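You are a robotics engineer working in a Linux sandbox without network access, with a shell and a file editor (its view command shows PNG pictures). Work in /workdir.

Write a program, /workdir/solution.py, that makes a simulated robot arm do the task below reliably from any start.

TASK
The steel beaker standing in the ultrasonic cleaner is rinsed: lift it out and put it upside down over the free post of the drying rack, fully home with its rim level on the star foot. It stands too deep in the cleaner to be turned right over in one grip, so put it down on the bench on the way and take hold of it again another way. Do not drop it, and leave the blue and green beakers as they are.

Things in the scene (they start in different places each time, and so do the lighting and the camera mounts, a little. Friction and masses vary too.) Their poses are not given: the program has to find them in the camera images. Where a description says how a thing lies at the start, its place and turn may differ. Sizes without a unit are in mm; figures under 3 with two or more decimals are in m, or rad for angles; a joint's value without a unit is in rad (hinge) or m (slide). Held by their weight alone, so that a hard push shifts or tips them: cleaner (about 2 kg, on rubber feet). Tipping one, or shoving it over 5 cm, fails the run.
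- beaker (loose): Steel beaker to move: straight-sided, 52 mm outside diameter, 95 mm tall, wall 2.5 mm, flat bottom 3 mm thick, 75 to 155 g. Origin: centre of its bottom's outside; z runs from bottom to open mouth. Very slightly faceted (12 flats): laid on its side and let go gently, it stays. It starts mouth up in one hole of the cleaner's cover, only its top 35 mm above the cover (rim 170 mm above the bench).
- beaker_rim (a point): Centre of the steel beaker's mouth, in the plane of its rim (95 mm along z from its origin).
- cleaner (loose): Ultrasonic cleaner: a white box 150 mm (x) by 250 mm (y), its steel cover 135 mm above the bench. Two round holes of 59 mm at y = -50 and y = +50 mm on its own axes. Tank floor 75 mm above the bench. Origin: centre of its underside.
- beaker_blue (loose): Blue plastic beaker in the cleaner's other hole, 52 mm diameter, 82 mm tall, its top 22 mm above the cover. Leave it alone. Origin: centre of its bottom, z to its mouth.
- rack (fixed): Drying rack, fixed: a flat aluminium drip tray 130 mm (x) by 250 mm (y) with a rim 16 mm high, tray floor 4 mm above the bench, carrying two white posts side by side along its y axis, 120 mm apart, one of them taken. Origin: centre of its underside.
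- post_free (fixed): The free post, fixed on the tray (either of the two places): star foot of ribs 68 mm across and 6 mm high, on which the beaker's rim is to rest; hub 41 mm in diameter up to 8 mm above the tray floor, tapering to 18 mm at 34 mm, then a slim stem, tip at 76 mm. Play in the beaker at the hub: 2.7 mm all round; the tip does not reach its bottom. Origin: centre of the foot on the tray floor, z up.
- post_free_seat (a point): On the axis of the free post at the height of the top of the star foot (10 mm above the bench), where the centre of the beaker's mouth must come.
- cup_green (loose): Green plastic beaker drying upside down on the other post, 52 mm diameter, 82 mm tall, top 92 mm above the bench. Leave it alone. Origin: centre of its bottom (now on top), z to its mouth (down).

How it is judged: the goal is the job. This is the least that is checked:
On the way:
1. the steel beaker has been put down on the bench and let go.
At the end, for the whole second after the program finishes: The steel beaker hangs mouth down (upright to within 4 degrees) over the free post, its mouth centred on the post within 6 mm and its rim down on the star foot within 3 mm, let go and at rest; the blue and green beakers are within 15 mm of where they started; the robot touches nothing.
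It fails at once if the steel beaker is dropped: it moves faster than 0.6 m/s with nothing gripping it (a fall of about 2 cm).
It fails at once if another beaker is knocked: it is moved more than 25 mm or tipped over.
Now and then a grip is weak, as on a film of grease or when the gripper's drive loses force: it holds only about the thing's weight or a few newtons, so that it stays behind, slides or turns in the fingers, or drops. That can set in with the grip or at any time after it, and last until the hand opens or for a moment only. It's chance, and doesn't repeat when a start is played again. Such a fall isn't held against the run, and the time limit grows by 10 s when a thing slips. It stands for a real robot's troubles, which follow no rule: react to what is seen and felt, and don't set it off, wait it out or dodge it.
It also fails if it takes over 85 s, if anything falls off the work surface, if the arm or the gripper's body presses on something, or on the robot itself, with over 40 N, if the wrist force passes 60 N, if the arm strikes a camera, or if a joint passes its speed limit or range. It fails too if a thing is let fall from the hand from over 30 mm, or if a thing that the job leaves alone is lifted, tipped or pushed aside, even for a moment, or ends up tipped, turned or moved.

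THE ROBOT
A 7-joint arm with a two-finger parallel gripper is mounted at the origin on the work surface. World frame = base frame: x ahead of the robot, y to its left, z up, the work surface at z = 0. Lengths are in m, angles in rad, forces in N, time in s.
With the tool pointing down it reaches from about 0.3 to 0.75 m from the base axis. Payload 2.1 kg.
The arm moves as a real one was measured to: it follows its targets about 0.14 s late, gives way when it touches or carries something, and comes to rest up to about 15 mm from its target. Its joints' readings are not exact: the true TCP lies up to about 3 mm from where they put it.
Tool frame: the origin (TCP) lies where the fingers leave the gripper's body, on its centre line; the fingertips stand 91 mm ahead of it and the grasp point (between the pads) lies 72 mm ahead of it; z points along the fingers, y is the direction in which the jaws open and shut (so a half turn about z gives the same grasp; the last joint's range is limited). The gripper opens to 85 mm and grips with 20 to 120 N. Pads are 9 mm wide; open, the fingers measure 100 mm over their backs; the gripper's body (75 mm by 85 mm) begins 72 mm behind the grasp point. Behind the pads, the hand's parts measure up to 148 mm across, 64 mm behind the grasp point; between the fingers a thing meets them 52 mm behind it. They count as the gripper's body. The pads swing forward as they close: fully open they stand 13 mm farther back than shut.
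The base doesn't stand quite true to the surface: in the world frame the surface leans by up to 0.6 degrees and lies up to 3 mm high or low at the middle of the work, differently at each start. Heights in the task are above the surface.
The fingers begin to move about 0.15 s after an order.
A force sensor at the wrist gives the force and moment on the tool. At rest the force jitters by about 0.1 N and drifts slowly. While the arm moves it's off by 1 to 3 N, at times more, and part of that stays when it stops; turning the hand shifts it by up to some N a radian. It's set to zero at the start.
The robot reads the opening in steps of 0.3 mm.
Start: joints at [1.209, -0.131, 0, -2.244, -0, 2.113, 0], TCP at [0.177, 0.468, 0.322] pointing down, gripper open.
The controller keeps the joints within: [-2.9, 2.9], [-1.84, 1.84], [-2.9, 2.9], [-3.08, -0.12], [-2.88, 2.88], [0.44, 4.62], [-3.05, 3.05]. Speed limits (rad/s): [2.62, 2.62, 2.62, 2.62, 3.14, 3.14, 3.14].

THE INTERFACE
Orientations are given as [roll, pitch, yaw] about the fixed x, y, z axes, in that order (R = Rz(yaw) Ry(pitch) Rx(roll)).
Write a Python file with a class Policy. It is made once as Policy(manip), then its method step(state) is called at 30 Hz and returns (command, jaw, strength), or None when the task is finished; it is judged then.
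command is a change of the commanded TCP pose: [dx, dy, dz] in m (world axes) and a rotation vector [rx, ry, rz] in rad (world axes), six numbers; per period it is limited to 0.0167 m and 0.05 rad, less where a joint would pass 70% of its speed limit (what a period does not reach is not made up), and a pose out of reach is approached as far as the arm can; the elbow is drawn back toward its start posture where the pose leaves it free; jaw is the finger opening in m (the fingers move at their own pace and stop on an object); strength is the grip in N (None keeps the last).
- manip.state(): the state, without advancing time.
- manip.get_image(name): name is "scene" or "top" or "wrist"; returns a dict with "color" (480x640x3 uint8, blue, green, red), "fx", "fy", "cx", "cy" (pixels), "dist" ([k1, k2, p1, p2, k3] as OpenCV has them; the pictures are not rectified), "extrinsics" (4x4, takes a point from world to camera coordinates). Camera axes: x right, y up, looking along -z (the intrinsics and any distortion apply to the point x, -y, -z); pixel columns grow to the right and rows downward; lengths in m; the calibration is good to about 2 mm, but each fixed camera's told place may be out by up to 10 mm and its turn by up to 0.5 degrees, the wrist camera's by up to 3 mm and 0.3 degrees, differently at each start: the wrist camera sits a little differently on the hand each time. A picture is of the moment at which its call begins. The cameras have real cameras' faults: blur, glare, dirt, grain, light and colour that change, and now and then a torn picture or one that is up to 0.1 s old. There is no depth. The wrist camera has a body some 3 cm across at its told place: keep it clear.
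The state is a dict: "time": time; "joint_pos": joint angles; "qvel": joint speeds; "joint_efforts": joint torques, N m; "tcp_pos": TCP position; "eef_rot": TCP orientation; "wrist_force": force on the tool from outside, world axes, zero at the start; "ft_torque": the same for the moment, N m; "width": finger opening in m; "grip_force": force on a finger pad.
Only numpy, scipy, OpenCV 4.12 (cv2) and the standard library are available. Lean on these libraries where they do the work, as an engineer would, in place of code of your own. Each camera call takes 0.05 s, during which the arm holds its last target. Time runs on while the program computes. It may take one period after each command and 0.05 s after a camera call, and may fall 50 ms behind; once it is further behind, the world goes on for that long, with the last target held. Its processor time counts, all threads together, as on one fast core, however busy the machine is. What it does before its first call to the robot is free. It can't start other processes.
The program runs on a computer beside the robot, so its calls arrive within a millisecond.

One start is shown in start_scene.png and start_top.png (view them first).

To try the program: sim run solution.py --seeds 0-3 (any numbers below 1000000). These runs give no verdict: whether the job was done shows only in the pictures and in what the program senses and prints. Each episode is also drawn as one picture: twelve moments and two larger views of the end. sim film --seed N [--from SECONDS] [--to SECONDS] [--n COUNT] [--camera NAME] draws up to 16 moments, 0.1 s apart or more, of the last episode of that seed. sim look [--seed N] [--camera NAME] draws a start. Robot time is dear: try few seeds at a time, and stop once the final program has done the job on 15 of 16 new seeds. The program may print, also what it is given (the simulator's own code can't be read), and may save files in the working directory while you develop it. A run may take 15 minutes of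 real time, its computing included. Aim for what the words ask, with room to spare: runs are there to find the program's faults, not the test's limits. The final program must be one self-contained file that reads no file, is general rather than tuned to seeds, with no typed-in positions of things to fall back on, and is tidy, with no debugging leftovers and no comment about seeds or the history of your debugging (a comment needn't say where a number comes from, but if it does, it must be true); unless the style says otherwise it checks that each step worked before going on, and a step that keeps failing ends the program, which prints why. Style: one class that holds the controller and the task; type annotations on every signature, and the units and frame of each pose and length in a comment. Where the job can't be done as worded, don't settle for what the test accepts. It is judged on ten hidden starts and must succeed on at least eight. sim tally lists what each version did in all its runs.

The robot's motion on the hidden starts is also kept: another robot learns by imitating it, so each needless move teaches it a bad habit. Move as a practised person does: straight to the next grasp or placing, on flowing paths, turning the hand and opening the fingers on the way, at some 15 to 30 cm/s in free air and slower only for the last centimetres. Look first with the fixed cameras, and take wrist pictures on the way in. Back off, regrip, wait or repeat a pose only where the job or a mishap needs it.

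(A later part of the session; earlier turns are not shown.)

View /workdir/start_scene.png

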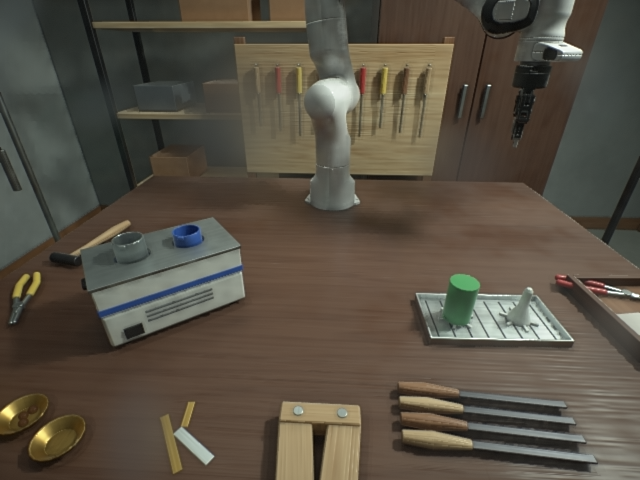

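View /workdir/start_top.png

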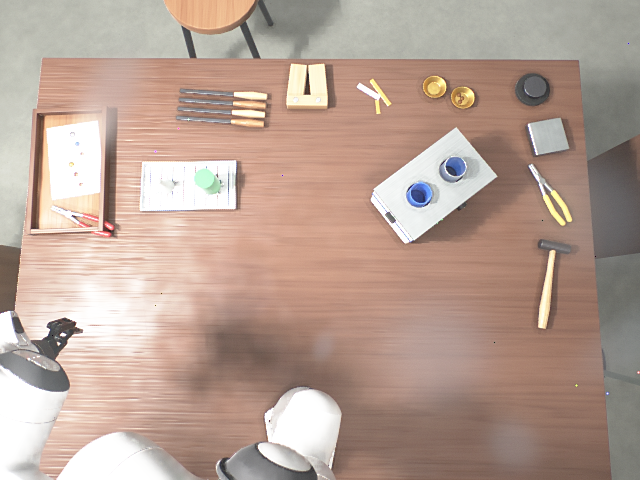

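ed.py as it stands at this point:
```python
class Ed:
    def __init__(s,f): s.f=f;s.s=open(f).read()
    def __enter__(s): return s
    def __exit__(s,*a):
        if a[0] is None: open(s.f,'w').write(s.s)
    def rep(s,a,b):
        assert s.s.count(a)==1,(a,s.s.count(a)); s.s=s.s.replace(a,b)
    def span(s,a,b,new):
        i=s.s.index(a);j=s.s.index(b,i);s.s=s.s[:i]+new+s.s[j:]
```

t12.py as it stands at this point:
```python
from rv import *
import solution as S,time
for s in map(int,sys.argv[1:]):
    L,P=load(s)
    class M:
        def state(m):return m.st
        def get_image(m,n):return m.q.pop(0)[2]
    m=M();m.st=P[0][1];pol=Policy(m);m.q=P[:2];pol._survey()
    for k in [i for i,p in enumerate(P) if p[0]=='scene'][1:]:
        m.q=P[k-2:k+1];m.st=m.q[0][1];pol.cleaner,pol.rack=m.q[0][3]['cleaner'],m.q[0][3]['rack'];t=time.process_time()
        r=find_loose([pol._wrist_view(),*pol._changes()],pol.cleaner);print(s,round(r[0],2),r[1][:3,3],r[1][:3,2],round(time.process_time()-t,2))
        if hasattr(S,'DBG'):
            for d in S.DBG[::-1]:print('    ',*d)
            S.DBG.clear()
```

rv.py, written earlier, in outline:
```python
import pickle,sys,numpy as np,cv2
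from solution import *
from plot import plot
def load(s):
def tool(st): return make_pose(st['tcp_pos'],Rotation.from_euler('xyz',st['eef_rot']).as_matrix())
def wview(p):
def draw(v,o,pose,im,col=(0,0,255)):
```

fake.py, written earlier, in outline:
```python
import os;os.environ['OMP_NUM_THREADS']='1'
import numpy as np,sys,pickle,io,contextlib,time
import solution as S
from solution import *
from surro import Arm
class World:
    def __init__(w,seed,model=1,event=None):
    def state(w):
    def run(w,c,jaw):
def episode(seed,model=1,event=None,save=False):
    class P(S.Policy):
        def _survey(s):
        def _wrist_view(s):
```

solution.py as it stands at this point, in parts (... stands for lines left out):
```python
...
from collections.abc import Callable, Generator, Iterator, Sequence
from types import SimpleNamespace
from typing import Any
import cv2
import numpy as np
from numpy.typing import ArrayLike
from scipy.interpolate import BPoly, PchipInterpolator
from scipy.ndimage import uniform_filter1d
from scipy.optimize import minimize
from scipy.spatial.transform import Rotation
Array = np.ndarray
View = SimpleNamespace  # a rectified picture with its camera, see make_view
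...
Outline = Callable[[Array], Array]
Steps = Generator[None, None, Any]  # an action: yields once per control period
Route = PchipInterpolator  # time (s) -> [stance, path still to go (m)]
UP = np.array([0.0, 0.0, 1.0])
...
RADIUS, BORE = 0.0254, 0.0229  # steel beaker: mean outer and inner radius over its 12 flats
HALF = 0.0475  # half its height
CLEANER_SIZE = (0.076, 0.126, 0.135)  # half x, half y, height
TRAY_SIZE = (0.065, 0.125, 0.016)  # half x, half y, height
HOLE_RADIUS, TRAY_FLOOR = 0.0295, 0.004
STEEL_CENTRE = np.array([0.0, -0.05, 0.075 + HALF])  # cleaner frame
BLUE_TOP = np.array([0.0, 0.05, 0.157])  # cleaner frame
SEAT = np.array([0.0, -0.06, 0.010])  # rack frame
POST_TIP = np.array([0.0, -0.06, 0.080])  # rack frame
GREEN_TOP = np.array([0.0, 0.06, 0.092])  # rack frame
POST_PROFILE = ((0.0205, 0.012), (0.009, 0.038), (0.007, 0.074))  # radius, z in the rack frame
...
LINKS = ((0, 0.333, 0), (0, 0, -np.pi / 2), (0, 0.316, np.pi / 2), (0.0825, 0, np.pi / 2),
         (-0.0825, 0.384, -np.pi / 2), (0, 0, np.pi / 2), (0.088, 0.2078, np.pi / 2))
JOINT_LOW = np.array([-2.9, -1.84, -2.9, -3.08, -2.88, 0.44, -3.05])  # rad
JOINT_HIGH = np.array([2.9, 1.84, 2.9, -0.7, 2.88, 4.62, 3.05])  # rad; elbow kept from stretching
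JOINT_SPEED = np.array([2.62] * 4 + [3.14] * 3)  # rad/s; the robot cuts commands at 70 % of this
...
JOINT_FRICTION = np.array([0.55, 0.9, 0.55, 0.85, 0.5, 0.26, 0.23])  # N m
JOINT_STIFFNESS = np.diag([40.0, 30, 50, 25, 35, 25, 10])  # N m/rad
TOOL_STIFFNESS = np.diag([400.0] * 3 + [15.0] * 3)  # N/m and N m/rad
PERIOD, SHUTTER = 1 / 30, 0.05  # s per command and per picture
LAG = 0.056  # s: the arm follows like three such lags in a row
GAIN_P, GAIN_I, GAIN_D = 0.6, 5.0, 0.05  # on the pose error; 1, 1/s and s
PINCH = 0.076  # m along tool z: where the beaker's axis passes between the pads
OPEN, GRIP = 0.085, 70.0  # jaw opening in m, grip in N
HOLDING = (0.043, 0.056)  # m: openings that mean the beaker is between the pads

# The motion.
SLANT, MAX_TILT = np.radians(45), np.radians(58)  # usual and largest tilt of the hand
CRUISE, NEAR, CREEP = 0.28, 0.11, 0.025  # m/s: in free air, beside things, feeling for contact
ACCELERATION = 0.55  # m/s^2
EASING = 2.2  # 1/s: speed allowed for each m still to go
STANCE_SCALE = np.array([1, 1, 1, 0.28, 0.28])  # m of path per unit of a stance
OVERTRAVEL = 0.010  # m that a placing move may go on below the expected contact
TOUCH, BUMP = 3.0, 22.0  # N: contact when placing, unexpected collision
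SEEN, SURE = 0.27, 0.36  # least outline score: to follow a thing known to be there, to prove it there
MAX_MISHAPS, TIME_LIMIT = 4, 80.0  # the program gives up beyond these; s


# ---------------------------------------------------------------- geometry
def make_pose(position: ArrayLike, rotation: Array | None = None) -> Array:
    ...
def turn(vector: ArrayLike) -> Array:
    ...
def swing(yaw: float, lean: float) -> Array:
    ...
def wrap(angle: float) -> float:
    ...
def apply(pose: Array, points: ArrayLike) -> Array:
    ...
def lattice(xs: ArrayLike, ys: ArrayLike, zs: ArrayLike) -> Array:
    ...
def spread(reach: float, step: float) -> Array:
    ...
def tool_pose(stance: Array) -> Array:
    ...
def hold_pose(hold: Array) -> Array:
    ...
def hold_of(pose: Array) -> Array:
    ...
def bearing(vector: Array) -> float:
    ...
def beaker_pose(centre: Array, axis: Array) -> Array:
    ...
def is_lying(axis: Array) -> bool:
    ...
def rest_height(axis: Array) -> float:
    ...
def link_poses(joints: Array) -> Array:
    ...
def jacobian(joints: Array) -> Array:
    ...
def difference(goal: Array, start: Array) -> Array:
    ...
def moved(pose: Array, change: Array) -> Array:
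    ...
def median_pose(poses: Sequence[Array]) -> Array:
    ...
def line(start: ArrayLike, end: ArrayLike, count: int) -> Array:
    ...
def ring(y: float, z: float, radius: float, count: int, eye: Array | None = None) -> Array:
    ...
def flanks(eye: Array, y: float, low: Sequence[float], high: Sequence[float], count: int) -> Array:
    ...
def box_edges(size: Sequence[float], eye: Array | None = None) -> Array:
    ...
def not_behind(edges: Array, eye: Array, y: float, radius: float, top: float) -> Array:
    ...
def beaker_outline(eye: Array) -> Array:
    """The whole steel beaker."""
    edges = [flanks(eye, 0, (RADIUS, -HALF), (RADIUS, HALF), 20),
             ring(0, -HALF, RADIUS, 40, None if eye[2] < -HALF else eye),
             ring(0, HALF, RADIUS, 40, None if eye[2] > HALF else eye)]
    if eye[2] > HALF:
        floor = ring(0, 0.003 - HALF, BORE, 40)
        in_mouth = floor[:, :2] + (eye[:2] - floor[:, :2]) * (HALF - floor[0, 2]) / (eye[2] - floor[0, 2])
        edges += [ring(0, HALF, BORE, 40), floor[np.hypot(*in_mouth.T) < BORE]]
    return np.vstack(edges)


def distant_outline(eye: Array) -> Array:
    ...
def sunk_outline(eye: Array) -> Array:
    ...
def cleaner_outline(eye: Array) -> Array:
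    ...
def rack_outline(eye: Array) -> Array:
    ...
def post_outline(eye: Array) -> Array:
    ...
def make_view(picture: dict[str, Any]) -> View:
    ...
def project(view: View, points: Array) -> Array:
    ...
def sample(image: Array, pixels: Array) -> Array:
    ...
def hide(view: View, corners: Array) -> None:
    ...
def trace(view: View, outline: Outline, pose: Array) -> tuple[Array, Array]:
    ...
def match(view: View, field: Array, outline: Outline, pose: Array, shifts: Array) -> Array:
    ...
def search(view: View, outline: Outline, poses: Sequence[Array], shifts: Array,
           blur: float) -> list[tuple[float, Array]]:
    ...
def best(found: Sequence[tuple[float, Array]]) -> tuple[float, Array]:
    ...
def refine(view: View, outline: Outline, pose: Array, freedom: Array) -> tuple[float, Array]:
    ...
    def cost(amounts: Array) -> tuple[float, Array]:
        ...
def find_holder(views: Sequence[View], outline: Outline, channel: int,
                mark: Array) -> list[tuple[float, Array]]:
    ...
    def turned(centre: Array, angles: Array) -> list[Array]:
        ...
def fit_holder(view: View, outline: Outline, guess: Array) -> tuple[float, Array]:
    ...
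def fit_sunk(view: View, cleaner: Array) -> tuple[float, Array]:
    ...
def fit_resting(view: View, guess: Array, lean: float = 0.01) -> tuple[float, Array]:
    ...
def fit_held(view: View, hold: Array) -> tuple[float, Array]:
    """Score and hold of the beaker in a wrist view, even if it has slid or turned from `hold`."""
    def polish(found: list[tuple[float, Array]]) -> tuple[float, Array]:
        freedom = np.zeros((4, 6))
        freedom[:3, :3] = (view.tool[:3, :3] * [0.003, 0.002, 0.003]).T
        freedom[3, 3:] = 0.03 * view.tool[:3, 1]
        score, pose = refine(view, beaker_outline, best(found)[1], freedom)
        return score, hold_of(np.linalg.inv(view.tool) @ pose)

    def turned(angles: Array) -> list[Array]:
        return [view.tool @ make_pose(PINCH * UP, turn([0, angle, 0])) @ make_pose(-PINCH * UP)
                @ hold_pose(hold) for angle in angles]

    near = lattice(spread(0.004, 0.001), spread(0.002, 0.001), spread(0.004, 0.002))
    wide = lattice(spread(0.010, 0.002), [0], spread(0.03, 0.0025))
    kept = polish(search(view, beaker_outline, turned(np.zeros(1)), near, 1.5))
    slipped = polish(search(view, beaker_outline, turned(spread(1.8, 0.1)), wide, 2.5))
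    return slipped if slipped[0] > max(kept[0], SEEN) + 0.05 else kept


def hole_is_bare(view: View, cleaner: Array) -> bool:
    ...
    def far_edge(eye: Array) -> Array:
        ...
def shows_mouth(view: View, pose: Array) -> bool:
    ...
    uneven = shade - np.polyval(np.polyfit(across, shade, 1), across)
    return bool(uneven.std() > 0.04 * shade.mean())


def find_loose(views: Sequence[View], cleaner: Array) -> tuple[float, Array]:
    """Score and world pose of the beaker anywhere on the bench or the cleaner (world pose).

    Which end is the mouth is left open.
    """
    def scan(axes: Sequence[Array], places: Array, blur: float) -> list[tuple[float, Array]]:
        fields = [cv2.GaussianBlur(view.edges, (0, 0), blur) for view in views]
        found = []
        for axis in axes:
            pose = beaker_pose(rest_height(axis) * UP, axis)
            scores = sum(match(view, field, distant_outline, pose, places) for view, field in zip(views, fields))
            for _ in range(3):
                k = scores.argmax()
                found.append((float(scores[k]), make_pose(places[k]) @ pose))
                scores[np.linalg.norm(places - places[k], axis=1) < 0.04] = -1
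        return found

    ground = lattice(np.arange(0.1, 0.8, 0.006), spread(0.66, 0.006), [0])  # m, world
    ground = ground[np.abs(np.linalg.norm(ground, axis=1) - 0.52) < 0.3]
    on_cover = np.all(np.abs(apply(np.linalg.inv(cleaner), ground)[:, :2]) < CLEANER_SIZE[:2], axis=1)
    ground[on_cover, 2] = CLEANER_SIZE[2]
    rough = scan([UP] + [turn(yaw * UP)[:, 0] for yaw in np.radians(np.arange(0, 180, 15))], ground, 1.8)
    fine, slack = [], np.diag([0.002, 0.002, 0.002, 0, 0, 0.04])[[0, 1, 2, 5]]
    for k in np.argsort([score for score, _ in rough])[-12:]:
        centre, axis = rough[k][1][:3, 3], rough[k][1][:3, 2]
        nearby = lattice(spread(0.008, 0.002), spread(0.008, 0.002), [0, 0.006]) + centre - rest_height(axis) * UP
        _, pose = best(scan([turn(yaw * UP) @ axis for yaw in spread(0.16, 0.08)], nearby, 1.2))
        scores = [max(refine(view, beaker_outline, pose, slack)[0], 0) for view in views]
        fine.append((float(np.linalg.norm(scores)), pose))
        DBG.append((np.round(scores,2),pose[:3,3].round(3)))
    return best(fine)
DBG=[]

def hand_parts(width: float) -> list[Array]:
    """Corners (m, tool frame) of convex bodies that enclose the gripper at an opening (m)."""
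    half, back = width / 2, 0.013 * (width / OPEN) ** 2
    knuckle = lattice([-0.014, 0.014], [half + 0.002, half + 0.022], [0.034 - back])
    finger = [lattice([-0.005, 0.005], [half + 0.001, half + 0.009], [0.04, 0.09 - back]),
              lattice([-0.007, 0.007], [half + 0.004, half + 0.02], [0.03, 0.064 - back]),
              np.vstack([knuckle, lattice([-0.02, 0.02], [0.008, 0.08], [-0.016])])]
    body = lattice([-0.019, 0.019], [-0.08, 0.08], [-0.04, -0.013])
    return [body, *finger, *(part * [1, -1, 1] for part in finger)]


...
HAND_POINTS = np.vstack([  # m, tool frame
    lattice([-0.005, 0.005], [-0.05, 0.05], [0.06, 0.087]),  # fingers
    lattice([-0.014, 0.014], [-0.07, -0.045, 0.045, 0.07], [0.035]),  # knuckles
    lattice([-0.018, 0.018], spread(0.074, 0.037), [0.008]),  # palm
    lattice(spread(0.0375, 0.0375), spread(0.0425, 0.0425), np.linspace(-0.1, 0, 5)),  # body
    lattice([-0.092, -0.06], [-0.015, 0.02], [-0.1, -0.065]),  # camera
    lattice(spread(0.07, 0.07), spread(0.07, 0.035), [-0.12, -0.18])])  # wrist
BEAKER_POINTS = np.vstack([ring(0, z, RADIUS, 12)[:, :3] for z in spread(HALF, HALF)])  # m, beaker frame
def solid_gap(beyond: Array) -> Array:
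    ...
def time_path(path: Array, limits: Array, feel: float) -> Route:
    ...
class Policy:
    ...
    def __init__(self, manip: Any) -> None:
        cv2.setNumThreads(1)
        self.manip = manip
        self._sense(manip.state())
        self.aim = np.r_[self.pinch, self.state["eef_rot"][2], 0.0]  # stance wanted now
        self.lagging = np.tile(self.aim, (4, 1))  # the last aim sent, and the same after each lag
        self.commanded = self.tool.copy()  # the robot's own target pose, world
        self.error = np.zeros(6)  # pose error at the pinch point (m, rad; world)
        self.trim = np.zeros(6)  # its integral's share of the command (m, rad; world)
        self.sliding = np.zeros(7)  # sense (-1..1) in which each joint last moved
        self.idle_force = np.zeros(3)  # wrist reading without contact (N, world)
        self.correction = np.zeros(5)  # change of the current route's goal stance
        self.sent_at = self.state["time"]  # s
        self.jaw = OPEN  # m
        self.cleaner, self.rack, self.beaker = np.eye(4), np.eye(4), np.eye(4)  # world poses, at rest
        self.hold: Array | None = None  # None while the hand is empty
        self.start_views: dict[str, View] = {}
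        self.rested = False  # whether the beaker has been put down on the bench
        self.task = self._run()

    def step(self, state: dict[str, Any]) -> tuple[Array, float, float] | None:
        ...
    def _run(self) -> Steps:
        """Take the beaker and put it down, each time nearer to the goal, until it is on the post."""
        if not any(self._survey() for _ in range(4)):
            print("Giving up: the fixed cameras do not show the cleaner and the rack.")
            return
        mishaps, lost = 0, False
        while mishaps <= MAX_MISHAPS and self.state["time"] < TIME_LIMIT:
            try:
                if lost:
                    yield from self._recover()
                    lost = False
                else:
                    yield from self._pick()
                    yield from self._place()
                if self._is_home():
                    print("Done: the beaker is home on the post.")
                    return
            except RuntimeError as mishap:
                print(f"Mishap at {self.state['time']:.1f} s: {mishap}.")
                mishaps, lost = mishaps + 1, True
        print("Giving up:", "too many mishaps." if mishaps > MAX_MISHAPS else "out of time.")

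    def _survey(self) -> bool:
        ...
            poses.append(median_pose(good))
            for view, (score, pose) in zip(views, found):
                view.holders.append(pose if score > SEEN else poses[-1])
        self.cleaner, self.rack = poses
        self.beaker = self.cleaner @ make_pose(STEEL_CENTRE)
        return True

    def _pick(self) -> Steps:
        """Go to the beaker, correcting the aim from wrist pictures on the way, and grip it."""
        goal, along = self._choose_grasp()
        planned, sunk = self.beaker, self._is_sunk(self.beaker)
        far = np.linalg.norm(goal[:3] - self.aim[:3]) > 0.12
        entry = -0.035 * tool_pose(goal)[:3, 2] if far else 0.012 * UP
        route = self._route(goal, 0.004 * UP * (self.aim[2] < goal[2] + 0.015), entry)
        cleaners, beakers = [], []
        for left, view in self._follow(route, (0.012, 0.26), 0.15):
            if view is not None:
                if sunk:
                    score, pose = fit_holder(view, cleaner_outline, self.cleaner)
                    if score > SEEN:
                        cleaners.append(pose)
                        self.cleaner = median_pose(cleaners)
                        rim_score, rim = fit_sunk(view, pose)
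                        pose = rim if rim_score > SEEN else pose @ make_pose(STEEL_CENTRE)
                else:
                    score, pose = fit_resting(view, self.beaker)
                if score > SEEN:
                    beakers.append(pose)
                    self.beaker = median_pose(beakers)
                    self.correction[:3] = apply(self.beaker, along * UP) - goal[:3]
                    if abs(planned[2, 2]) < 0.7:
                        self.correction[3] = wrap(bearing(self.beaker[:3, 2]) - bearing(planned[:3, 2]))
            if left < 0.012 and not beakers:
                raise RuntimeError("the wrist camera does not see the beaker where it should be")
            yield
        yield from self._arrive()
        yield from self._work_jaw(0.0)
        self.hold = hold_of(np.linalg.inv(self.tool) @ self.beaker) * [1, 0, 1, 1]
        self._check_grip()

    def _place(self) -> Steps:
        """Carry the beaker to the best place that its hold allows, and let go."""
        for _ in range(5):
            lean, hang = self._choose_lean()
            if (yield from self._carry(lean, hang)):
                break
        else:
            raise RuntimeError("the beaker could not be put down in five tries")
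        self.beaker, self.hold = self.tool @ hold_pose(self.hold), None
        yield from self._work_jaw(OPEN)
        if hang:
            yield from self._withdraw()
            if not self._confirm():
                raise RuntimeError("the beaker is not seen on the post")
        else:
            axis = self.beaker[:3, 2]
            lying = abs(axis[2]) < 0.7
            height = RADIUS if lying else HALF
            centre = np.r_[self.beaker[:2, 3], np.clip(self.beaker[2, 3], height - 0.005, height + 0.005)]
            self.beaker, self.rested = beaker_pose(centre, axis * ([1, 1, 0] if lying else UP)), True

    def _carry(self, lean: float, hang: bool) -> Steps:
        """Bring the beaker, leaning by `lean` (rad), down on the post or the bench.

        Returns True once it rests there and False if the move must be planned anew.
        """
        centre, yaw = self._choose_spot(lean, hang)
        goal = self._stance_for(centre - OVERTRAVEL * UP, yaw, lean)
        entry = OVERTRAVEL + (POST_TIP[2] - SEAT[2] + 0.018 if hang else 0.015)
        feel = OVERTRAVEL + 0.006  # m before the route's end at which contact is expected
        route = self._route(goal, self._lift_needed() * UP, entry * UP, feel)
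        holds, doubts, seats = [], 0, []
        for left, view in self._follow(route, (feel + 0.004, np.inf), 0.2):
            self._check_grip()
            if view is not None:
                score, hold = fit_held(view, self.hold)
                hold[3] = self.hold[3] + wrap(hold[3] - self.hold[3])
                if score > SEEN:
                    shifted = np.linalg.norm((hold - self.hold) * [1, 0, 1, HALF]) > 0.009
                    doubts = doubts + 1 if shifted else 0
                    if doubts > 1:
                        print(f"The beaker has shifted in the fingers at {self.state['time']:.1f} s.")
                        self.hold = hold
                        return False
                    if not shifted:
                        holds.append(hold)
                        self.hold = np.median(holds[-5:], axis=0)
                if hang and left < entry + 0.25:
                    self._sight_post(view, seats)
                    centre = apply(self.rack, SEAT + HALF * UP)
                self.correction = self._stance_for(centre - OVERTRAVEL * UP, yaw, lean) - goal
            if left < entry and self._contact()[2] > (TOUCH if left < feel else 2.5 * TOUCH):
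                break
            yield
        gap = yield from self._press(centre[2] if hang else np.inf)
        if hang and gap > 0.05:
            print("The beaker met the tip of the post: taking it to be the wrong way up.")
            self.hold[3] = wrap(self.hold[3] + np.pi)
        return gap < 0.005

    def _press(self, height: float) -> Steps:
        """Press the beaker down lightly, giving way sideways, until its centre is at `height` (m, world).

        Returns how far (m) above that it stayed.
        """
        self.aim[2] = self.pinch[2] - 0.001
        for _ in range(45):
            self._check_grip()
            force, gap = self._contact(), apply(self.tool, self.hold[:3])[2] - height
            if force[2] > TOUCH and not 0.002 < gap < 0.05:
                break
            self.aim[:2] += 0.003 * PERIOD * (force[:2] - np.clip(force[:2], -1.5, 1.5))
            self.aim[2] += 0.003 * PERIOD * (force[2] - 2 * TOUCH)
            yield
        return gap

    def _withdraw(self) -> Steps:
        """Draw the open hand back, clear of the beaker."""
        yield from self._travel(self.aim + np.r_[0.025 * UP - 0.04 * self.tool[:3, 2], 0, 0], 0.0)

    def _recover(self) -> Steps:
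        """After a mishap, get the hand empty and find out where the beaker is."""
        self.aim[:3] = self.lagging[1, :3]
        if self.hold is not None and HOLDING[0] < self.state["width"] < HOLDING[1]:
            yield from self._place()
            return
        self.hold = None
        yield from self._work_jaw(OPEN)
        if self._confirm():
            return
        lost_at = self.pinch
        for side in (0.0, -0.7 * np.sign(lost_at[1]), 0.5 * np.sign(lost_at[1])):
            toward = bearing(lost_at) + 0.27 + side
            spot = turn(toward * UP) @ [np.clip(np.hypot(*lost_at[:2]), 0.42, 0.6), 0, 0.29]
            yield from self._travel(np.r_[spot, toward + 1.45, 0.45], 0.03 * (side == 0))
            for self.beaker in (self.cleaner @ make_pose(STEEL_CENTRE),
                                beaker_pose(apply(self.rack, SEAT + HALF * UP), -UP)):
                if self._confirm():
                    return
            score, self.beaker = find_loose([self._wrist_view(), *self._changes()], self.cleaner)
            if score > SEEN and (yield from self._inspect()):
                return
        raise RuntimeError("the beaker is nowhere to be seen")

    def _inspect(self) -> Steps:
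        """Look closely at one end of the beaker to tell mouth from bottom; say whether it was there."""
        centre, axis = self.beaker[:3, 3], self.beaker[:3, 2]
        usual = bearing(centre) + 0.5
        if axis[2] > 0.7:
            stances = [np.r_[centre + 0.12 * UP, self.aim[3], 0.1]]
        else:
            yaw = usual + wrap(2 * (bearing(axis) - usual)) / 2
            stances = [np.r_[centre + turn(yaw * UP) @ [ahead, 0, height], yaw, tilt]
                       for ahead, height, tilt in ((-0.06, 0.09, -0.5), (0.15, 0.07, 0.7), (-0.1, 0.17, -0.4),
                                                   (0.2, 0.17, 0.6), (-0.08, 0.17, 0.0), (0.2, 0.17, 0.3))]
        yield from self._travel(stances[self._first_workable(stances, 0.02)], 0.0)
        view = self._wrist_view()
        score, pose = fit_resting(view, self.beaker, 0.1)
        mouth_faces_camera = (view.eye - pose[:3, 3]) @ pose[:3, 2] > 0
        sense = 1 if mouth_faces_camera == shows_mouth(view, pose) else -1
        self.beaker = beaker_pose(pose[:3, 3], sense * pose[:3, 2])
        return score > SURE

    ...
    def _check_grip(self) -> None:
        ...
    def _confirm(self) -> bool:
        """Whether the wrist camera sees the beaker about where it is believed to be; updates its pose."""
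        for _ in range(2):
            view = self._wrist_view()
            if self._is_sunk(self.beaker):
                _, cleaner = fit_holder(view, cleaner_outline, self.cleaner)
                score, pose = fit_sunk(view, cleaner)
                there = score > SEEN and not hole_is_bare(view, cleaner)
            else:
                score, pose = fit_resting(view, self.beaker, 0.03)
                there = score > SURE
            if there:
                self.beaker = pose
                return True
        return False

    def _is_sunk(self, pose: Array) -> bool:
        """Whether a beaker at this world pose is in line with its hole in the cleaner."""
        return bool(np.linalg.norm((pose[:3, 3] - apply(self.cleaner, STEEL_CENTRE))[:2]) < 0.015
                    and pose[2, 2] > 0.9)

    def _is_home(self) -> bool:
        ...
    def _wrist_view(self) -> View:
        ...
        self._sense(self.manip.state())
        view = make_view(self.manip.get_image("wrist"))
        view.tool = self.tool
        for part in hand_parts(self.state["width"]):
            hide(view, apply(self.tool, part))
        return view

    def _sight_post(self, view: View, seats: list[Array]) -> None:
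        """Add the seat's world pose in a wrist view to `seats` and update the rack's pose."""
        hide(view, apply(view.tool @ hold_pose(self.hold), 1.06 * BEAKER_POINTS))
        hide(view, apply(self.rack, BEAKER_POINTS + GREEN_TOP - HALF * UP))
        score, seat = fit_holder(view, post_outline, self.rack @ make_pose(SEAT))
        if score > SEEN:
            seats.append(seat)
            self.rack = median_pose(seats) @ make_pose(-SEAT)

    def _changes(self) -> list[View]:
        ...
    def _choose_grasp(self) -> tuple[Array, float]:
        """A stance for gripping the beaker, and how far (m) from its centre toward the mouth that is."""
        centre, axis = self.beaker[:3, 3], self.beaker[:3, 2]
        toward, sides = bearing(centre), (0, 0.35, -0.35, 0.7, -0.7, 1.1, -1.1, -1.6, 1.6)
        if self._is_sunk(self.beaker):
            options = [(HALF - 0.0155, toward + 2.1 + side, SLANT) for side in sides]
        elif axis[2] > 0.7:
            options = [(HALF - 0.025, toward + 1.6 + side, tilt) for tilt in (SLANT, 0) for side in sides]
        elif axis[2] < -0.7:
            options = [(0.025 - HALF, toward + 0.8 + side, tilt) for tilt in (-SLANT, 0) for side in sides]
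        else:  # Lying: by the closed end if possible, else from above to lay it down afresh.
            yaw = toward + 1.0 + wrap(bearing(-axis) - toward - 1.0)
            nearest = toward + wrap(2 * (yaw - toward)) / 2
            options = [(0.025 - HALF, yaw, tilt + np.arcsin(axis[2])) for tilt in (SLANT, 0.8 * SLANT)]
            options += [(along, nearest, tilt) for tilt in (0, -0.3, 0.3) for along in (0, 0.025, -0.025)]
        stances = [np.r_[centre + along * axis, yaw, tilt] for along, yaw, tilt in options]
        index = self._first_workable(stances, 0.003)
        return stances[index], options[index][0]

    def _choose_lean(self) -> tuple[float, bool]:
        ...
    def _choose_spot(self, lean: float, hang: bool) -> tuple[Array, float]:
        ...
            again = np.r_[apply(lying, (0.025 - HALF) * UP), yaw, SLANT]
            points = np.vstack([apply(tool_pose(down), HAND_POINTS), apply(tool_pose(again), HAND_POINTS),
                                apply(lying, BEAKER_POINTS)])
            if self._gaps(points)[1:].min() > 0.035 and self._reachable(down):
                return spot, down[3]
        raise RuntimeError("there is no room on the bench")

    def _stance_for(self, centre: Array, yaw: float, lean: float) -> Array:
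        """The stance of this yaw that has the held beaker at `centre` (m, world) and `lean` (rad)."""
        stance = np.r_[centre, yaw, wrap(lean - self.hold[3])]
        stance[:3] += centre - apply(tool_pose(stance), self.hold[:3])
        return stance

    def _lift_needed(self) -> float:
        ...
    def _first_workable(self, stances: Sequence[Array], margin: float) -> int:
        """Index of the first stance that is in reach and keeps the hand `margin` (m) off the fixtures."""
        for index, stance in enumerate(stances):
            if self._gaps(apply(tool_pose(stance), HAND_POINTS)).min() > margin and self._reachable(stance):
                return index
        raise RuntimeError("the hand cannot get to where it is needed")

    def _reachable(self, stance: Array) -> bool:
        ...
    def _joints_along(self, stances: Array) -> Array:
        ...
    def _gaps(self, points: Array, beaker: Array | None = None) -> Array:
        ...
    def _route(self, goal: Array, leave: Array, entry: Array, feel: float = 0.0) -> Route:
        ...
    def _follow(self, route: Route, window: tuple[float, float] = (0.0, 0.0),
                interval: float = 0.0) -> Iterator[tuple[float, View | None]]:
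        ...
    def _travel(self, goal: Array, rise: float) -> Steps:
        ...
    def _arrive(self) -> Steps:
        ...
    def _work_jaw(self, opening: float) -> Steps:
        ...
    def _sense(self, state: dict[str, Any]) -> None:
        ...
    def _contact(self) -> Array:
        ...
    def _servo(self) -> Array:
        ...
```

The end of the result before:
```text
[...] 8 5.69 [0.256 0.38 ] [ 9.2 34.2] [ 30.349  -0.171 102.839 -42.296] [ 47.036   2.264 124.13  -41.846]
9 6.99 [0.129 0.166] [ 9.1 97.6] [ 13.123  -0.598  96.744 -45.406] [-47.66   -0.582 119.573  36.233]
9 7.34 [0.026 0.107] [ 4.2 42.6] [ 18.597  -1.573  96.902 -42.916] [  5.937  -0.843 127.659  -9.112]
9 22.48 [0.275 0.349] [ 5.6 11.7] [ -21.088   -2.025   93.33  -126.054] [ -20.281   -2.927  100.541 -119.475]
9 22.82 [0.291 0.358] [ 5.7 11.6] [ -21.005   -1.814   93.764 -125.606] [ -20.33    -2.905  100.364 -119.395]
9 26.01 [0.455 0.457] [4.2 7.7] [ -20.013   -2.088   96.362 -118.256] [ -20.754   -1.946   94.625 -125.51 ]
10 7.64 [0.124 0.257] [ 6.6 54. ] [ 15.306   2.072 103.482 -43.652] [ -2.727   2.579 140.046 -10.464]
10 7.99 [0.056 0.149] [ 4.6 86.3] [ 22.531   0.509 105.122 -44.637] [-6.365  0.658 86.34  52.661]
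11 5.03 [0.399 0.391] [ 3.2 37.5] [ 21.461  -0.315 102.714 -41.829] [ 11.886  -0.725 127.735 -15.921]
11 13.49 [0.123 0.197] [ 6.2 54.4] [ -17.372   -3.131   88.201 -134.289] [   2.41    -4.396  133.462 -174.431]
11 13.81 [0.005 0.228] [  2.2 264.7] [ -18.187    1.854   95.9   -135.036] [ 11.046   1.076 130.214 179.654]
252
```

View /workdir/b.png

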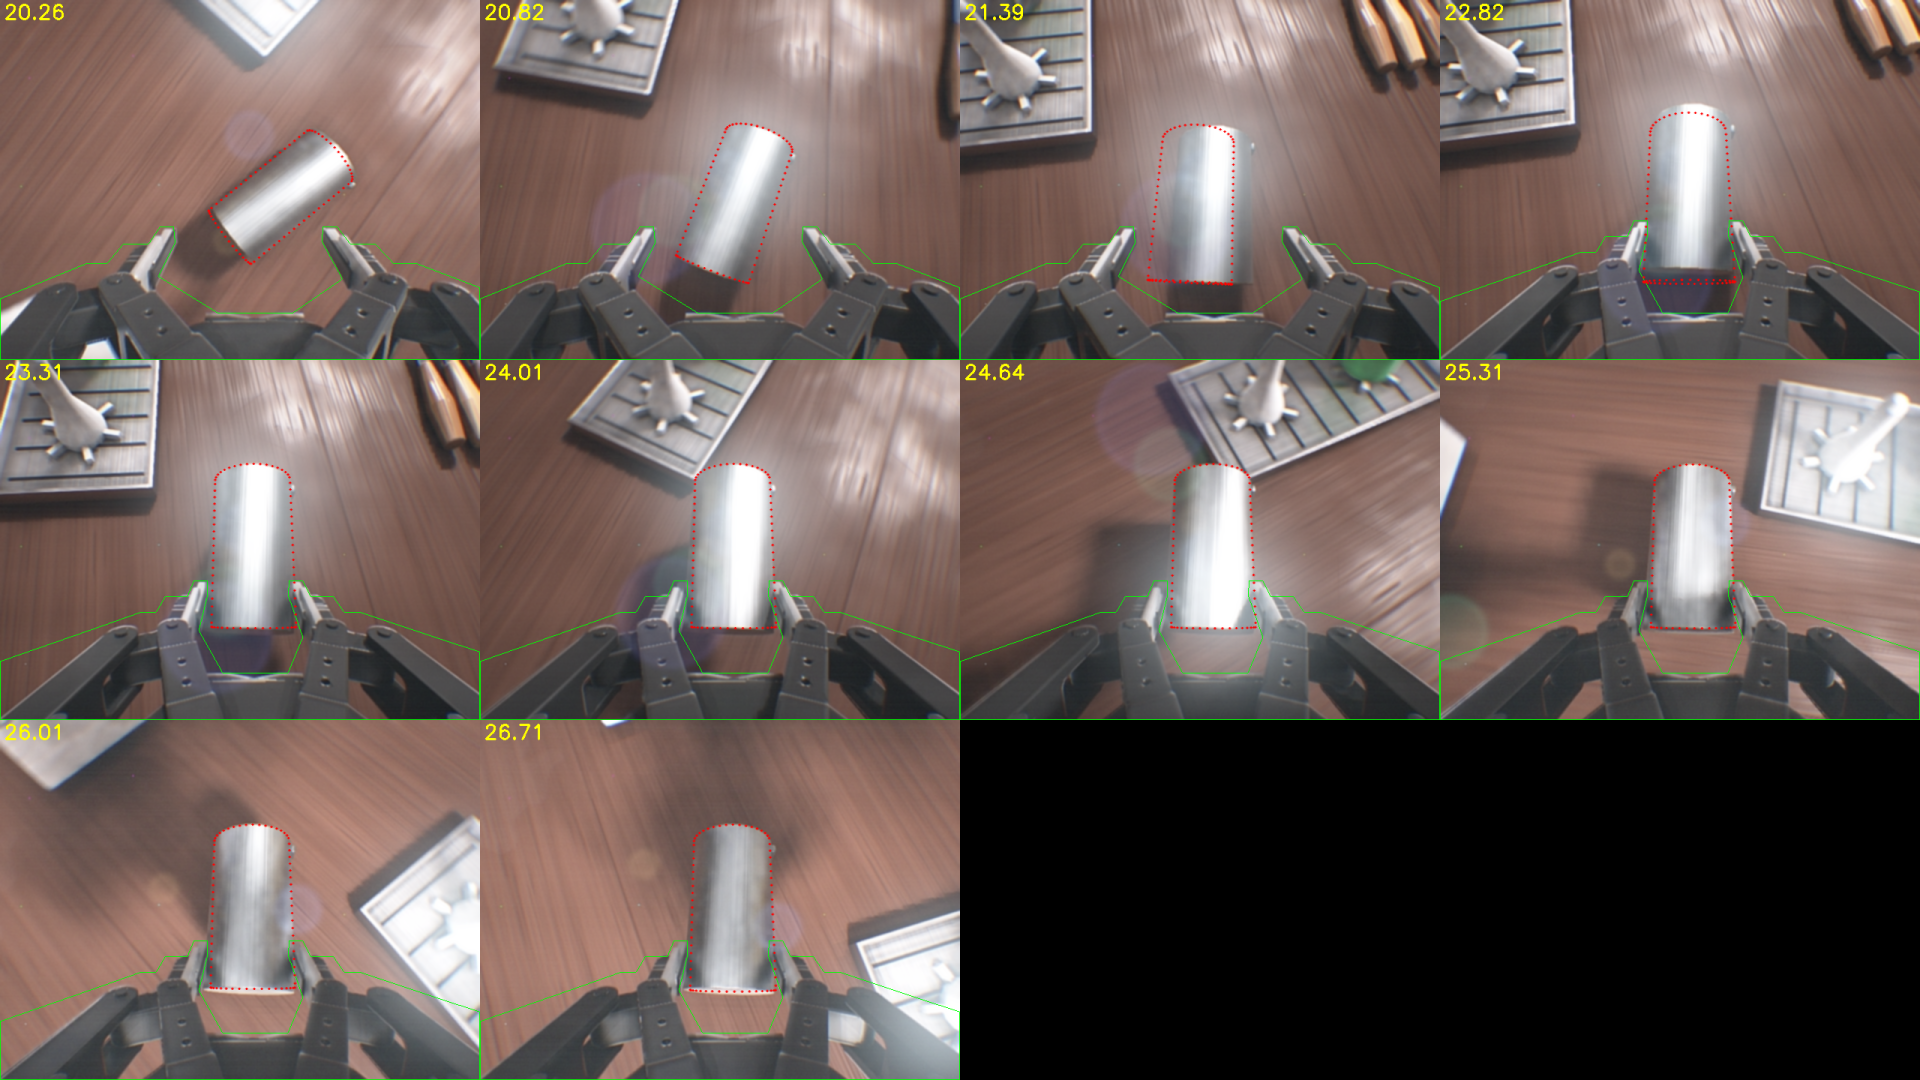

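```bash
cd /workdir; python3 - <<'E'
from ed import Ed
with Ed('p1.py') as e:
    e.span("        fine.append((float(np.linalg.norm","def hand_parts","        fine.append((float(sum(scores) - 0.4 * scores[0]), pose))\n    return best(fine)\n\n\n")
    e.rep("    Which end is the mouth is left open.\n","    The first view, the wrist's, still holds the fixtures' edges and so counts for less.\n    Which end is the mouth is left open.\n")
    e.span("    edges = [flanks(eye, 0, (RADIUS, -HALF)","        floor = ring",'''    faced = HALF + 0.05 * np.hypot(*eye[:2])  # an end seen more nearly edge on shows as one line
    edges = [flanks(eye, 0, (RADIUS, -HALF), (RADIUS, HALF), 20),
             ring(0, -HALF, RADIUS, 40, None if eye[2] < -faced else eye),
             ring(0, HALF, RADIUS, 40, None if eye[2] > faced else eye)]
    if eye[2] > faced:
''')
    e.span("    def polish(","    def turned(angles",'''    def fair(score: float, pose: Array) -> tuple[float, Array]:
        """Mark down a pose that shows fewer edges, since it fits by chance more easily."""
        return score * min(1.0, np.sqrt(len(trace(view, beaker_outline, pose)[0]) / usual)), pose

    def polish(found: list[tuple[float, Array]]) -> tuple[float, Array]:
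        freedom = np.zeros((4, 6))
        freedom[:3, :3] = (view.tool[:3, :3] * [0.003, 0.002, 0.003]).T
        freedom[3, 3:] = 0.03 * view.tool[:3, 1]
        score, pose = fair(*refine(view, beaker_outline, best([fair(*pair) for pair in found])[1], freedom))
        return score, hold_of(np.linalg.inv(view.tool) @ pose)

''')
    e.rep("    near = lattice(spread(0.004, 0.001), spread(0.002, 0.001), spread(0.004, 0.002))\n","    usual = len(trace(view, beaker_outline, view.tool @ hold_pose(hold))[0])\n    near = lattice(spread(0.004, 0.001), spread(0.003, 0.001), spread(0.004, 0.002))\n")
    e.rep("+ 0.05 else kept","+ 0.06 else kept")
    e.rep("OVERTRAVEL = 0.010","OVERTRAVEL = 0.008")
    e.rep("OVERTRAVEL =","BY_RIM, BY_BOTTOM = HALF - 0.0155, 0.023 - HALF  # m from the beaker's centre toward its mouth\nOVERTRAVEL =")
with Ed('p2.py') as e:
    e.rep("        self.task = self._run()","        self.ends_known = True  # False once it has been loose and may have turned end for end\n        self.task = self._run()")
    e.span("    def _pick(","    def _withdraw",'''    def _pick(self) -> Steps:
        """Go to the beaker, correcting the aim from wrist pictures on the way, and grip it."""
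        goal, along = self._choose_grasp()
        axis = self.beaker[:3, 2]
        far = np.linalg.norm(goal[:3] - self.aim[:3]) > 0.12
        entry = -0.035 * tool_pose(goal)[:3, 2] if far else 0.012 * UP
        route = self._route(goal, 0.004 * UP * (self.aim[2] < goal[2] + 0.015), entry)
        sunk, cleaners, beakers, needed = self._is_sunk(), [], [], SEEN
        for left, view in self._follow(route, (0.012, 0.26), 0.15):
            if view is not None:
                score, pose = self._sight_sunk(view, cleaners) if sunk else fit_resting(view, self.beaker)
                if score > needed:
                    beakers.append(pose)
                    self.beaker, needed = median_pose(beakers), max(needed, 0.7 * score)
                    self.correction[:3] = apply(self.beaker, along * UP) - goal[:3]
                    self.correction[3] = is_lying(axis) * wrap(bearing(self.beaker[:3, 2]) - bearing(axis))
            if left < 0.012 and not beakers and not self._confirm():
                raise RuntimeError("the wrist camera does not see the beaker where it should be")
            yield
        yield from self._arrive()
        yield from self._work_jaw(0.0)
        self.hold = hold_of(np.linalg.inv(self.tool) @ self.beaker) * [1, 0, 1, 1]
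        self._check_grip()

    def _place(self) -> Steps:
        """Carry the beaker to the best place that its hold allows, and let go."""
        for attempt in range(6):
            insecure = attempt > 1 or (attempt == 1 and self.state["grip_force"] < 0.6 * GRIP)
            lean, hang = self._choose_lean(insecure)
            if (yield from self._carry(lean, hang)):
                break
        else:
            raise RuntimeError("the beaker could not be put down in six tries")
        self.beaker, self.hold = self.tool @ hold_pose(self.hold), None
        yield from self._work_jaw(OPEN)
        if hang:
            yield from self._withdraw()
            if not any(self._confirm() and self._is_home() for _ in range(3)):
                raise RuntimeError("the beaker is not home on the post")
        else:
            centre, axis = self.beaker[:3, 3], self.beaker[:3, 2]
            centre[2] = np.clip(centre[2], rest_height(axis) - 0.005, rest_height(axis) + 0.005)
            self.beaker = beaker_pose(centre, axis * ([1, 1, 0] if is_lying(axis) else UP))
            self.rested = True

    def _carry(self, lean: float, hang: bool) -> Steps:
        """Bring the beaker, leaning by `lean` (rad), down on the post or the bench.

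        Returns True once it rests there and False if the move must be planned anew.
        """
        centre, yaw = self._choose_seat() if hang else self._choose_spot(lean)
        goal = self._stance_for(centre - OVERTRAVEL * UP, yaw, lean)
        entry = OVERTRAVEL + (POST_TIP[2] - SEAT[2] + 0.018 if hang else 0.015)  # m straight down
        feel = OVERTRAVEL + 0.006  # m before the route's end from where contact is expected
        route = self._route(goal, self._lift_needed() * UP, entry * UP, feel)
        holds, doubts, seats = [], 0, []
        for left, view in self._follow(route, (feel + 0.004, np.inf), 0.2):
            self._check_grip()
            if view is not None:
                score, hold = fit_held(view, self.hold)
                hold[3] = self.hold[3] + wrap(hold[3] - self.hold[3])
                if score > SEEN:
                    shifted = np.linalg.norm((hold - self.hold) * [1, 0, 1, HALF]) > 0.01
                    doubts = doubts + 1 if shifted else 0
                    if doubts > 1:
                        print(f"The beaker has shifted in the fingers at {self.state['time']:.1f} s.")
                        self.hold = hold
                        return False
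                    if not shifted:
                        holds.append(hold)
                        self.hold = np.median(holds[-3:], axis=0)
                if hang and left < entry + 0.25:
                    self._sight_post(view, seats)
                    centre = apply(self.rack, SEAT + HALF * UP)
                if left < entry + 0.25 and route(0)[5] - left > 0.07:
                    self.correction = self._stance_for(centre - OVERTRAVEL * UP, yaw, lean) - goal
            if left < entry and self._contact()[2] > (TOUCH if left < feel else 2.5 * TOUCH):
                break
            yield
        gap = yield from self._press(centre[2], hang)
        if hang and gap > 0.05 and not self.ends_known:
            print("The beaker met the tip of the post: it must be the wrong way up.")
            self.hold[3] = wrap(self.hold[3] + np.pi)
        return gap < (0.005 if hang else 0.015)

    def _press(self, height: float, seat: bool) -> Steps:
        """Press the beaker down lightly, giving way sideways, until it bears on its support.

        `height` is where its centre should then be (m, world); to `seat` it, the pressing
        goes on while the hub's taper guides it there. Returns how far (m) above that it is.
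        """
        self.aim[2] = self.pinch[2] - 0.001
        for _ in range(45):
            self._check_grip()
            force, gap = self._contact(), apply(self.tool, self.hold[:3])[2] - height
            if gap < -(0.006 if seat else 0.012) or (force[2] > TOUCH and not (seat and 0.002 < gap < 0.05)):
                break
            self.aim[:2] += 0.003 * PERIOD * (force[:2] - np.clip(force[:2], -1.5, 1.5))
            self.aim[2] += 0.003 * PERIOD * (force[2] - 2 * TOUCH)
            yield
        return gap

''')
    e.rep("        self.hold = None\n        yield from self._work_jaw(OPEN)","        self.hold, self.ends_known = None, False\n        yield from self._work_jaw(OPEN)")
    e.rep("for side in (0.0, -0.7 * np.sign(lost_at[1]), 0.5 * np.sign(lost_at[1])):\n            toward = bearing(lost_at) + 0.27 + side","for side, needed in ((0.0, 0.45), (-0.7, 0.4), (0.5, 0.3)):  # rad about the base; score\n            toward = bearing(lost_at) + 0.27 + side * np.sign(lost_at[1])")
    e.rep("if score > SEEN and (yield from self._inspect())","if score > needed and (yield from self._inspect())")
    e.rep("        if axis[2] > 0.7:\n            stances = [np.r_[centre + 0.12","        if not is_lying(axis):\n            stances = [np.r_[centre + 0.12")
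    e.rep("self._is_sunk(self.beaker):\n                _, cleaner","self._is_sunk():\n                _, cleaner")
    e.span("    def _is_sunk","    # -----",'''    def _is_sunk(self) -> bool:
        """Whether the beaker was last seen standing in its hole in the cleaner."""
        miss = self.beaker[:3, 3] - apply(self.cleaner, STEEL_CENTRE)
        return bool(np.linalg.norm(miss) < 0.02 and self.beaker[2, 2] > 0.9)

    def _is_home(self) -> bool:
        """Whether the beaker was last seen mouth down on the seat."""
        miss = apply(self.beaker, HALF * UP) - apply(self.rack, SEAT)
        return bool(np.hypot(*miss[:2]) < 0.006 and miss[2] < 0.003 and self.beaker[2, 2] < -np.cos(0.06))

''')
    e.span("    def _sight_post","    def _sight_post",'''    def _sight_sunk(self, view: View, cleaners: list[Array]) -> tuple[float, Array]:
        """Score and world pose of the beaker in the cleaner, whose world pose is added to `cleaners`."""
        score, cleaner = fit_holder(view, cleaner_outline, self.cleaner)
        if score < SEEN or hole_is_bare(view, cleaner):
            return 0.0, self.beaker
        cleaners.append(cleaner)
        self.cleaner = median_pose(cleaners)
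        rim_score, pose = fit_sunk(view, cleaner)
        return score, pose if rim_score > SEEN else cleaner @ make_pose(STEEL_CENTRE)

''')
    e.rep("        hide(view, apply(self.rack, BEAKER_POINTS + GREEN_TOP - HALF * UP))\n","")
    e.span("        if self._is_sunk(self.beaker):\n            options","    def _stance_for",'''        if self._is_sunk():
            options = [(BY_RIM, toward + 2.1 + side, SLANT) for side in sides]
        elif is_lying(axis):  # by the closed end if possible, else from above to lay it down afresh
            yaw = toward + 1.0 + wrap(bearing(-axis) - toward - 1.0)
            either = toward + wrap(2 * (yaw - toward)) / 2
            options = [(BY_BOTTOM, yaw, tilt + np.arcsin(axis[2])) for tilt in (SLANT, 0.85 * SLANT)]
            options += [(along, either, tilt) for tilt in (0, -0.4, 0.4) for along in (0, 0.03, -0.03)]
        elif axis[2] > 0:
            options = [(-BY_BOTTOM, toward + 1.6 + side, tilt) for tilt in (SLANT, 0) for side in sides]
        else:
            options = [(BY_BOTTOM, toward + 0.8 + side, tilt) for tilt in (-SLANT, 0) for side in sides]
        stances = [np.r_[centre + along * axis, yaw, tilt] for along, yaw, tilt in options]
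        index = self._first_workable(stances, 0.004)
        return stances[index], options[index][0]

    def _choose_lean(self, insecure: bool) -> tuple[float, bool]:
        """The lean (rad) at which to put the held beaker down, and whether that is on the post.

        From an `insecure` hold it is set down much as it hangs, to be gripped afresh.
        """
        angle, pose = wrap(self.hold[3]), self.tool @ hold_pose(self.hold)
        leans = [lean for lean in (np.pi, -np.pi / 2, np.pi / 2, 0.0) if abs(wrap(lean - angle)) < MAX_TILT]
        at_post = np.linalg.norm((pose[:3, 3] - apply(self.rack, SEAT))[:2]) < 0.03
        if self.rested and leans[0] == np.pi and (at_post or not insecure):
            return np.pi, True
        if insecure:
            turns = [abs(wrap(lean - angle - self.aim[4])) + 0.6 * abs(np.sin(lean)) for lean in leans]
            return leans[int(np.argmin(turns))], False
        return leans[int(np.argmax(np.abs(np.sin(leans))))], False

    def _choose_seat(self) -> tuple[Array, float]:
        """Where the beaker's centre comes on the post (m, world), and the hand's yaw there (rad)."""
        centre = apply(self.rack, SEAT + HALF * UP)
        yaws = bearing(centre) + 0.8 + np.array([0, -0.3, 0.3, -0.6, 0.6, -0.9, 0.9, 1.2, 1.5, -1.3])
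        return centre, yaws[self._first_workable([self._stance_for(centre, yaw, np.pi) for yaw in yaws], 0.016)]

    def _choose_spot(self, lean: float) -> tuple[Array, float]:
        """A place on the way with room to grip again: the beaker's centre (m, world) and the yaw (rad)."""
        axis = swing(0, lean)[:, 2]
        spots = lattice(np.arange(0.34, 0.65, 0.02), spread(0.24, 0.02), [rest_height(axis)])
        detour = sum(np.linalg.norm((spots - end)[:, :2], axis=1) ** 2 for end in (self.pinch, apply(self.rack, SEAT)))
        awkward = np.maximum(np.abs(np.linalg.norm(spots, axis=1) - 0.52) - 0.08, 0)
        spots = spots[np.argsort(detour + awkward)]
        if self.pinch[2] < 0.12:  # already low: straight down if there is room
            spots = np.vstack([np.r_[apply(self.tool, self.hold[:3])[:2], rest_height(axis)], spots])
        for spot in spots[self._gaps(spots)[1:].min(axis=0) > 0.07]:
            yaw = bearing(spot) + 1.1
            lying = make_pose(spot, swing(yaw, -np.pi / 2))
            down = self._stance_for(spot, yaw - np.pi * (axis[0] > 0.5), lean)
            again = np.r_[apply(lying, BY_BOTTOM * UP), yaw, SLANT]
            points = np.vstack([apply(tool_pose(down), HAND_POINTS), apply(tool_pose(again), HAND_POINTS),
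                                apply(lying, BEAKER_POINTS)])
            if self._gaps(points)[1:].min() > 0.035 and self._reachable(down) and self._reachable(again):
                return spot, down[3]
        raise RuntimeError("there is no room on the bench")

''')
    e.span('        """Index of the first stance','        raise RuntimeError("the hand cannot','''        """Index of the first stance in reach that clears the fixtures, by `margin` (m) if any does."""
        gaps = [self._gaps(apply(tool_pose(stance), HAND_POINTS))[1:].min() for stance in stances]
        for least in (margin, margin / 2, 0.0):
            for index, stance in enumerate(stances):
                if gaps[index] > least and self._reachable(stance):
                    return index
''')
E
cat p1.py p2.py > solution.py; export OMP_NUM_THREADS=1; python3 t12.py 9 10 11; python3 - <<'E'
from rv import *
n=0
for s in (0,1,3,6,12,7,8,9,10,11):
    for p in load(s)[1]:
        h=p[3]['hold']
        if h is None:continue
        sc,o=fit_held(wview(p),h);n+=1;d=np.linalg.norm((o-h)*[1,0,1,HALF])*1e3
        if d>7 and sc>SEEN:print(s,'%.2f %.2f %.1f'%(p[1]['time'],sc,d),o*[1e3,1e3,1e3,57.3])
print(n)
E
cat > fake2.py <<'E'
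from fake import *
def mk(kind,seed):
    r=np.random.default_rng(seed+99);k=r.integers(1,3);t0=r.uniform(.3,3);dur=r.choice([.5,1.,99]);st={}
    def ev(w,T):
        if w.held is None or w.grips!=k or not t0<w.arm.t-w.tg<t0+dur:return
        if kind=='turn':
            p=apply(T,PINCH*UP);arm=w.b[:3,3]-p;tq=np.cross(arm/np.linalg.norm(arm),-UP)@T[:3,1]
            if abs(tq)>.15 and apply(w.b,BEAKER_POINTS)[:,2].min()>.003:w.held=make_pose(PINCH*UP,turn([0,.08*np.sign(tq),0]))@make_pose(-PINCH*UP)@w.held
        else:
            while 1:
                a=r.uniform(0,7);ax=[turn(a*UP)[:,0],UP,-UP][r.choice(3,p=[.7,.15,.15])];c=np.r_[r.uniform(.3,.68),r.uniform(-.3,.3),rest_height(ax)]
                if S.Policy._gaps(View(cleaner=w.cl,rack=w.rk),apply(beaker_pose(c,ax),BEAKER_POINTS))[1:].min()>0 and np.linalg.norm(c-T[:3,3])>.17:break
            w.held=None;w.b=beaker_pose(c,ax);w.width=.039;w.lie=kind=='lie';print('DROP',c.round(2),ax.round(1))
    return ev
def f(a):
    import re
    return a[0]+' '+re.sub(r'(grip \S+) \[.*?\]|(release \S+) \[.*?\] (\[.*?\]) \[.*?\]',lambda m:m[1] or m[2]+' z'+m[3].strip('[]').split()[-1],episode(a[1],event=mk(*a))).replace('The beaker has shifted in the fingers at','SHIFT').replace('the beaker is ','').replace('release','rel')
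if __name__=='__main__':
    from multiprocessing import Pool
    with Pool(4) as p:
        for r in p.imap(f,[('turn',s) for s in range(16)]+[('drop',s) for s in range(16,44)]+[('lie',s) for s in range(44,48)]):print(r)
E
python3 fake2.py
```

```text
9 0.47 [0.574 0.028 0.025] [0.259 0.966 0.   ] 1.11
9 0.97 [0.578 0.026 0.025] [0.259 0.966 0.   ] 1.05
10 0.95 [ 0.57  -0.08   0.025] [0. 1. 0.] 1.08
11 0.83 [0.552 0.18  0.025] [0.159 0.987 0.   ] 1.06
0 5.52 0.49 15.5 [ 16.596   0.15   87.815 -36.722]
3 6.12 0.30 7.4 [ 21.484  -0.131 103.26  -41.211]
7 13.00 0.47 8.1 [ -11.983    1.045   99.267 -136.106]
8 5.69 0.38 34.2 [ 47.036   2.264 124.13  -41.846]
252
multiprocessing.pool.RemoteTraceback: 
"""
Traceback (most recent call last):
  File "/workdir/fake2.py", line 17, in f
    return a[0]+' '+re.sub(r'(grip \S+) \[.*?\]|(release \S+) \[.*?\] (\[.*?\]) \[.*?\]',lambda m:m[1] or m[2]+' z'+m[3].strip('[]').split()[-1],episode(a[1],event=mk(*a))).replace('The beaker has shifted in the fingers at','SHIFT').replace('the beaker is ','').replace('release','rel')
                                                                                                                                                 ~~~~~~~^^^^^^^^^^^^^^^^^^^
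  File "/workdir/fake.py", line 51, in episode
    t0=time.process_time();r=p.step(w.state());slow=max(slow,time.process_time()-t0)
                             ~~~~~~^^^^^^^^^^^
  File "/workdir/solution.py", line 616, in step
    next(self.task)
    ~~~~^^^^^^^^^^^
  File "/workdir/solution.py", line 635, in _run
    yield from self._pick()
  File "/workdir/solution.py", line 673, in _pick
    score, pose = self._sight_sunk(view, cleaners) if sunk else fit_resting(view, self.beaker)
                  ~~~~~~~~~~~~~~~~^^^^^^^^^^^^^^^^
  File "/workdir/solution.py", line 859, in _sight_sunk
    if score < SEEN or hole_is_bare(view, cleaner):
                       ~~~~~~~~~~~~^^^^^^^^^^^^^^^
  File "/workdir/solution.py", line 492, in hole_is_bare
    score, _ = best(search(view, far_edge, [cleaner], lattice(spread(0.002, 0.001), spread(0.002, 0.001), [0]), 0.8))
                    ~~~~~~^^^^^^^^^^^^^^^^^^^^^^^^^^^^^^^^^^^^^^^^^^^^^^^^^^^^^^^^^^^^^^^^^^^^^^^^^^^^^^^^^^^^^^^^^^
  File "/workdir/solution.py", line 359, in search
    field = cv2.GaussianBlur(view.edges, (0, 0), blur)
                             ^^^^^^^^^^
AttributeError: 'types.SimpleNamespace' object has no attribute 'edges'
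"""

The above exception was the direct cause of the following exception:

Traceback (most recent call last):
  File "/workdir/fake2.py", line 21, in <module>
    for r in p.imap(f,[('turn',s) for s in range(16)]+[('drop',s) for s in range(16,44)]+[('lie',s) for s in range(44,48)]):print(r)
             ~~~~~~^^^^^^^^^^^^^^^^^^^^^^^^^^^^^^^^^^^^^^^^^^^^^^^^^^^^^^^^^^^^^^^^^^^^^^^^^^^^^^^^^^^^^^^^^^^^^^^^^^^^^^^^
AttributeError: 'types.SimpleNamespace' object has no attribute 'edges'
```

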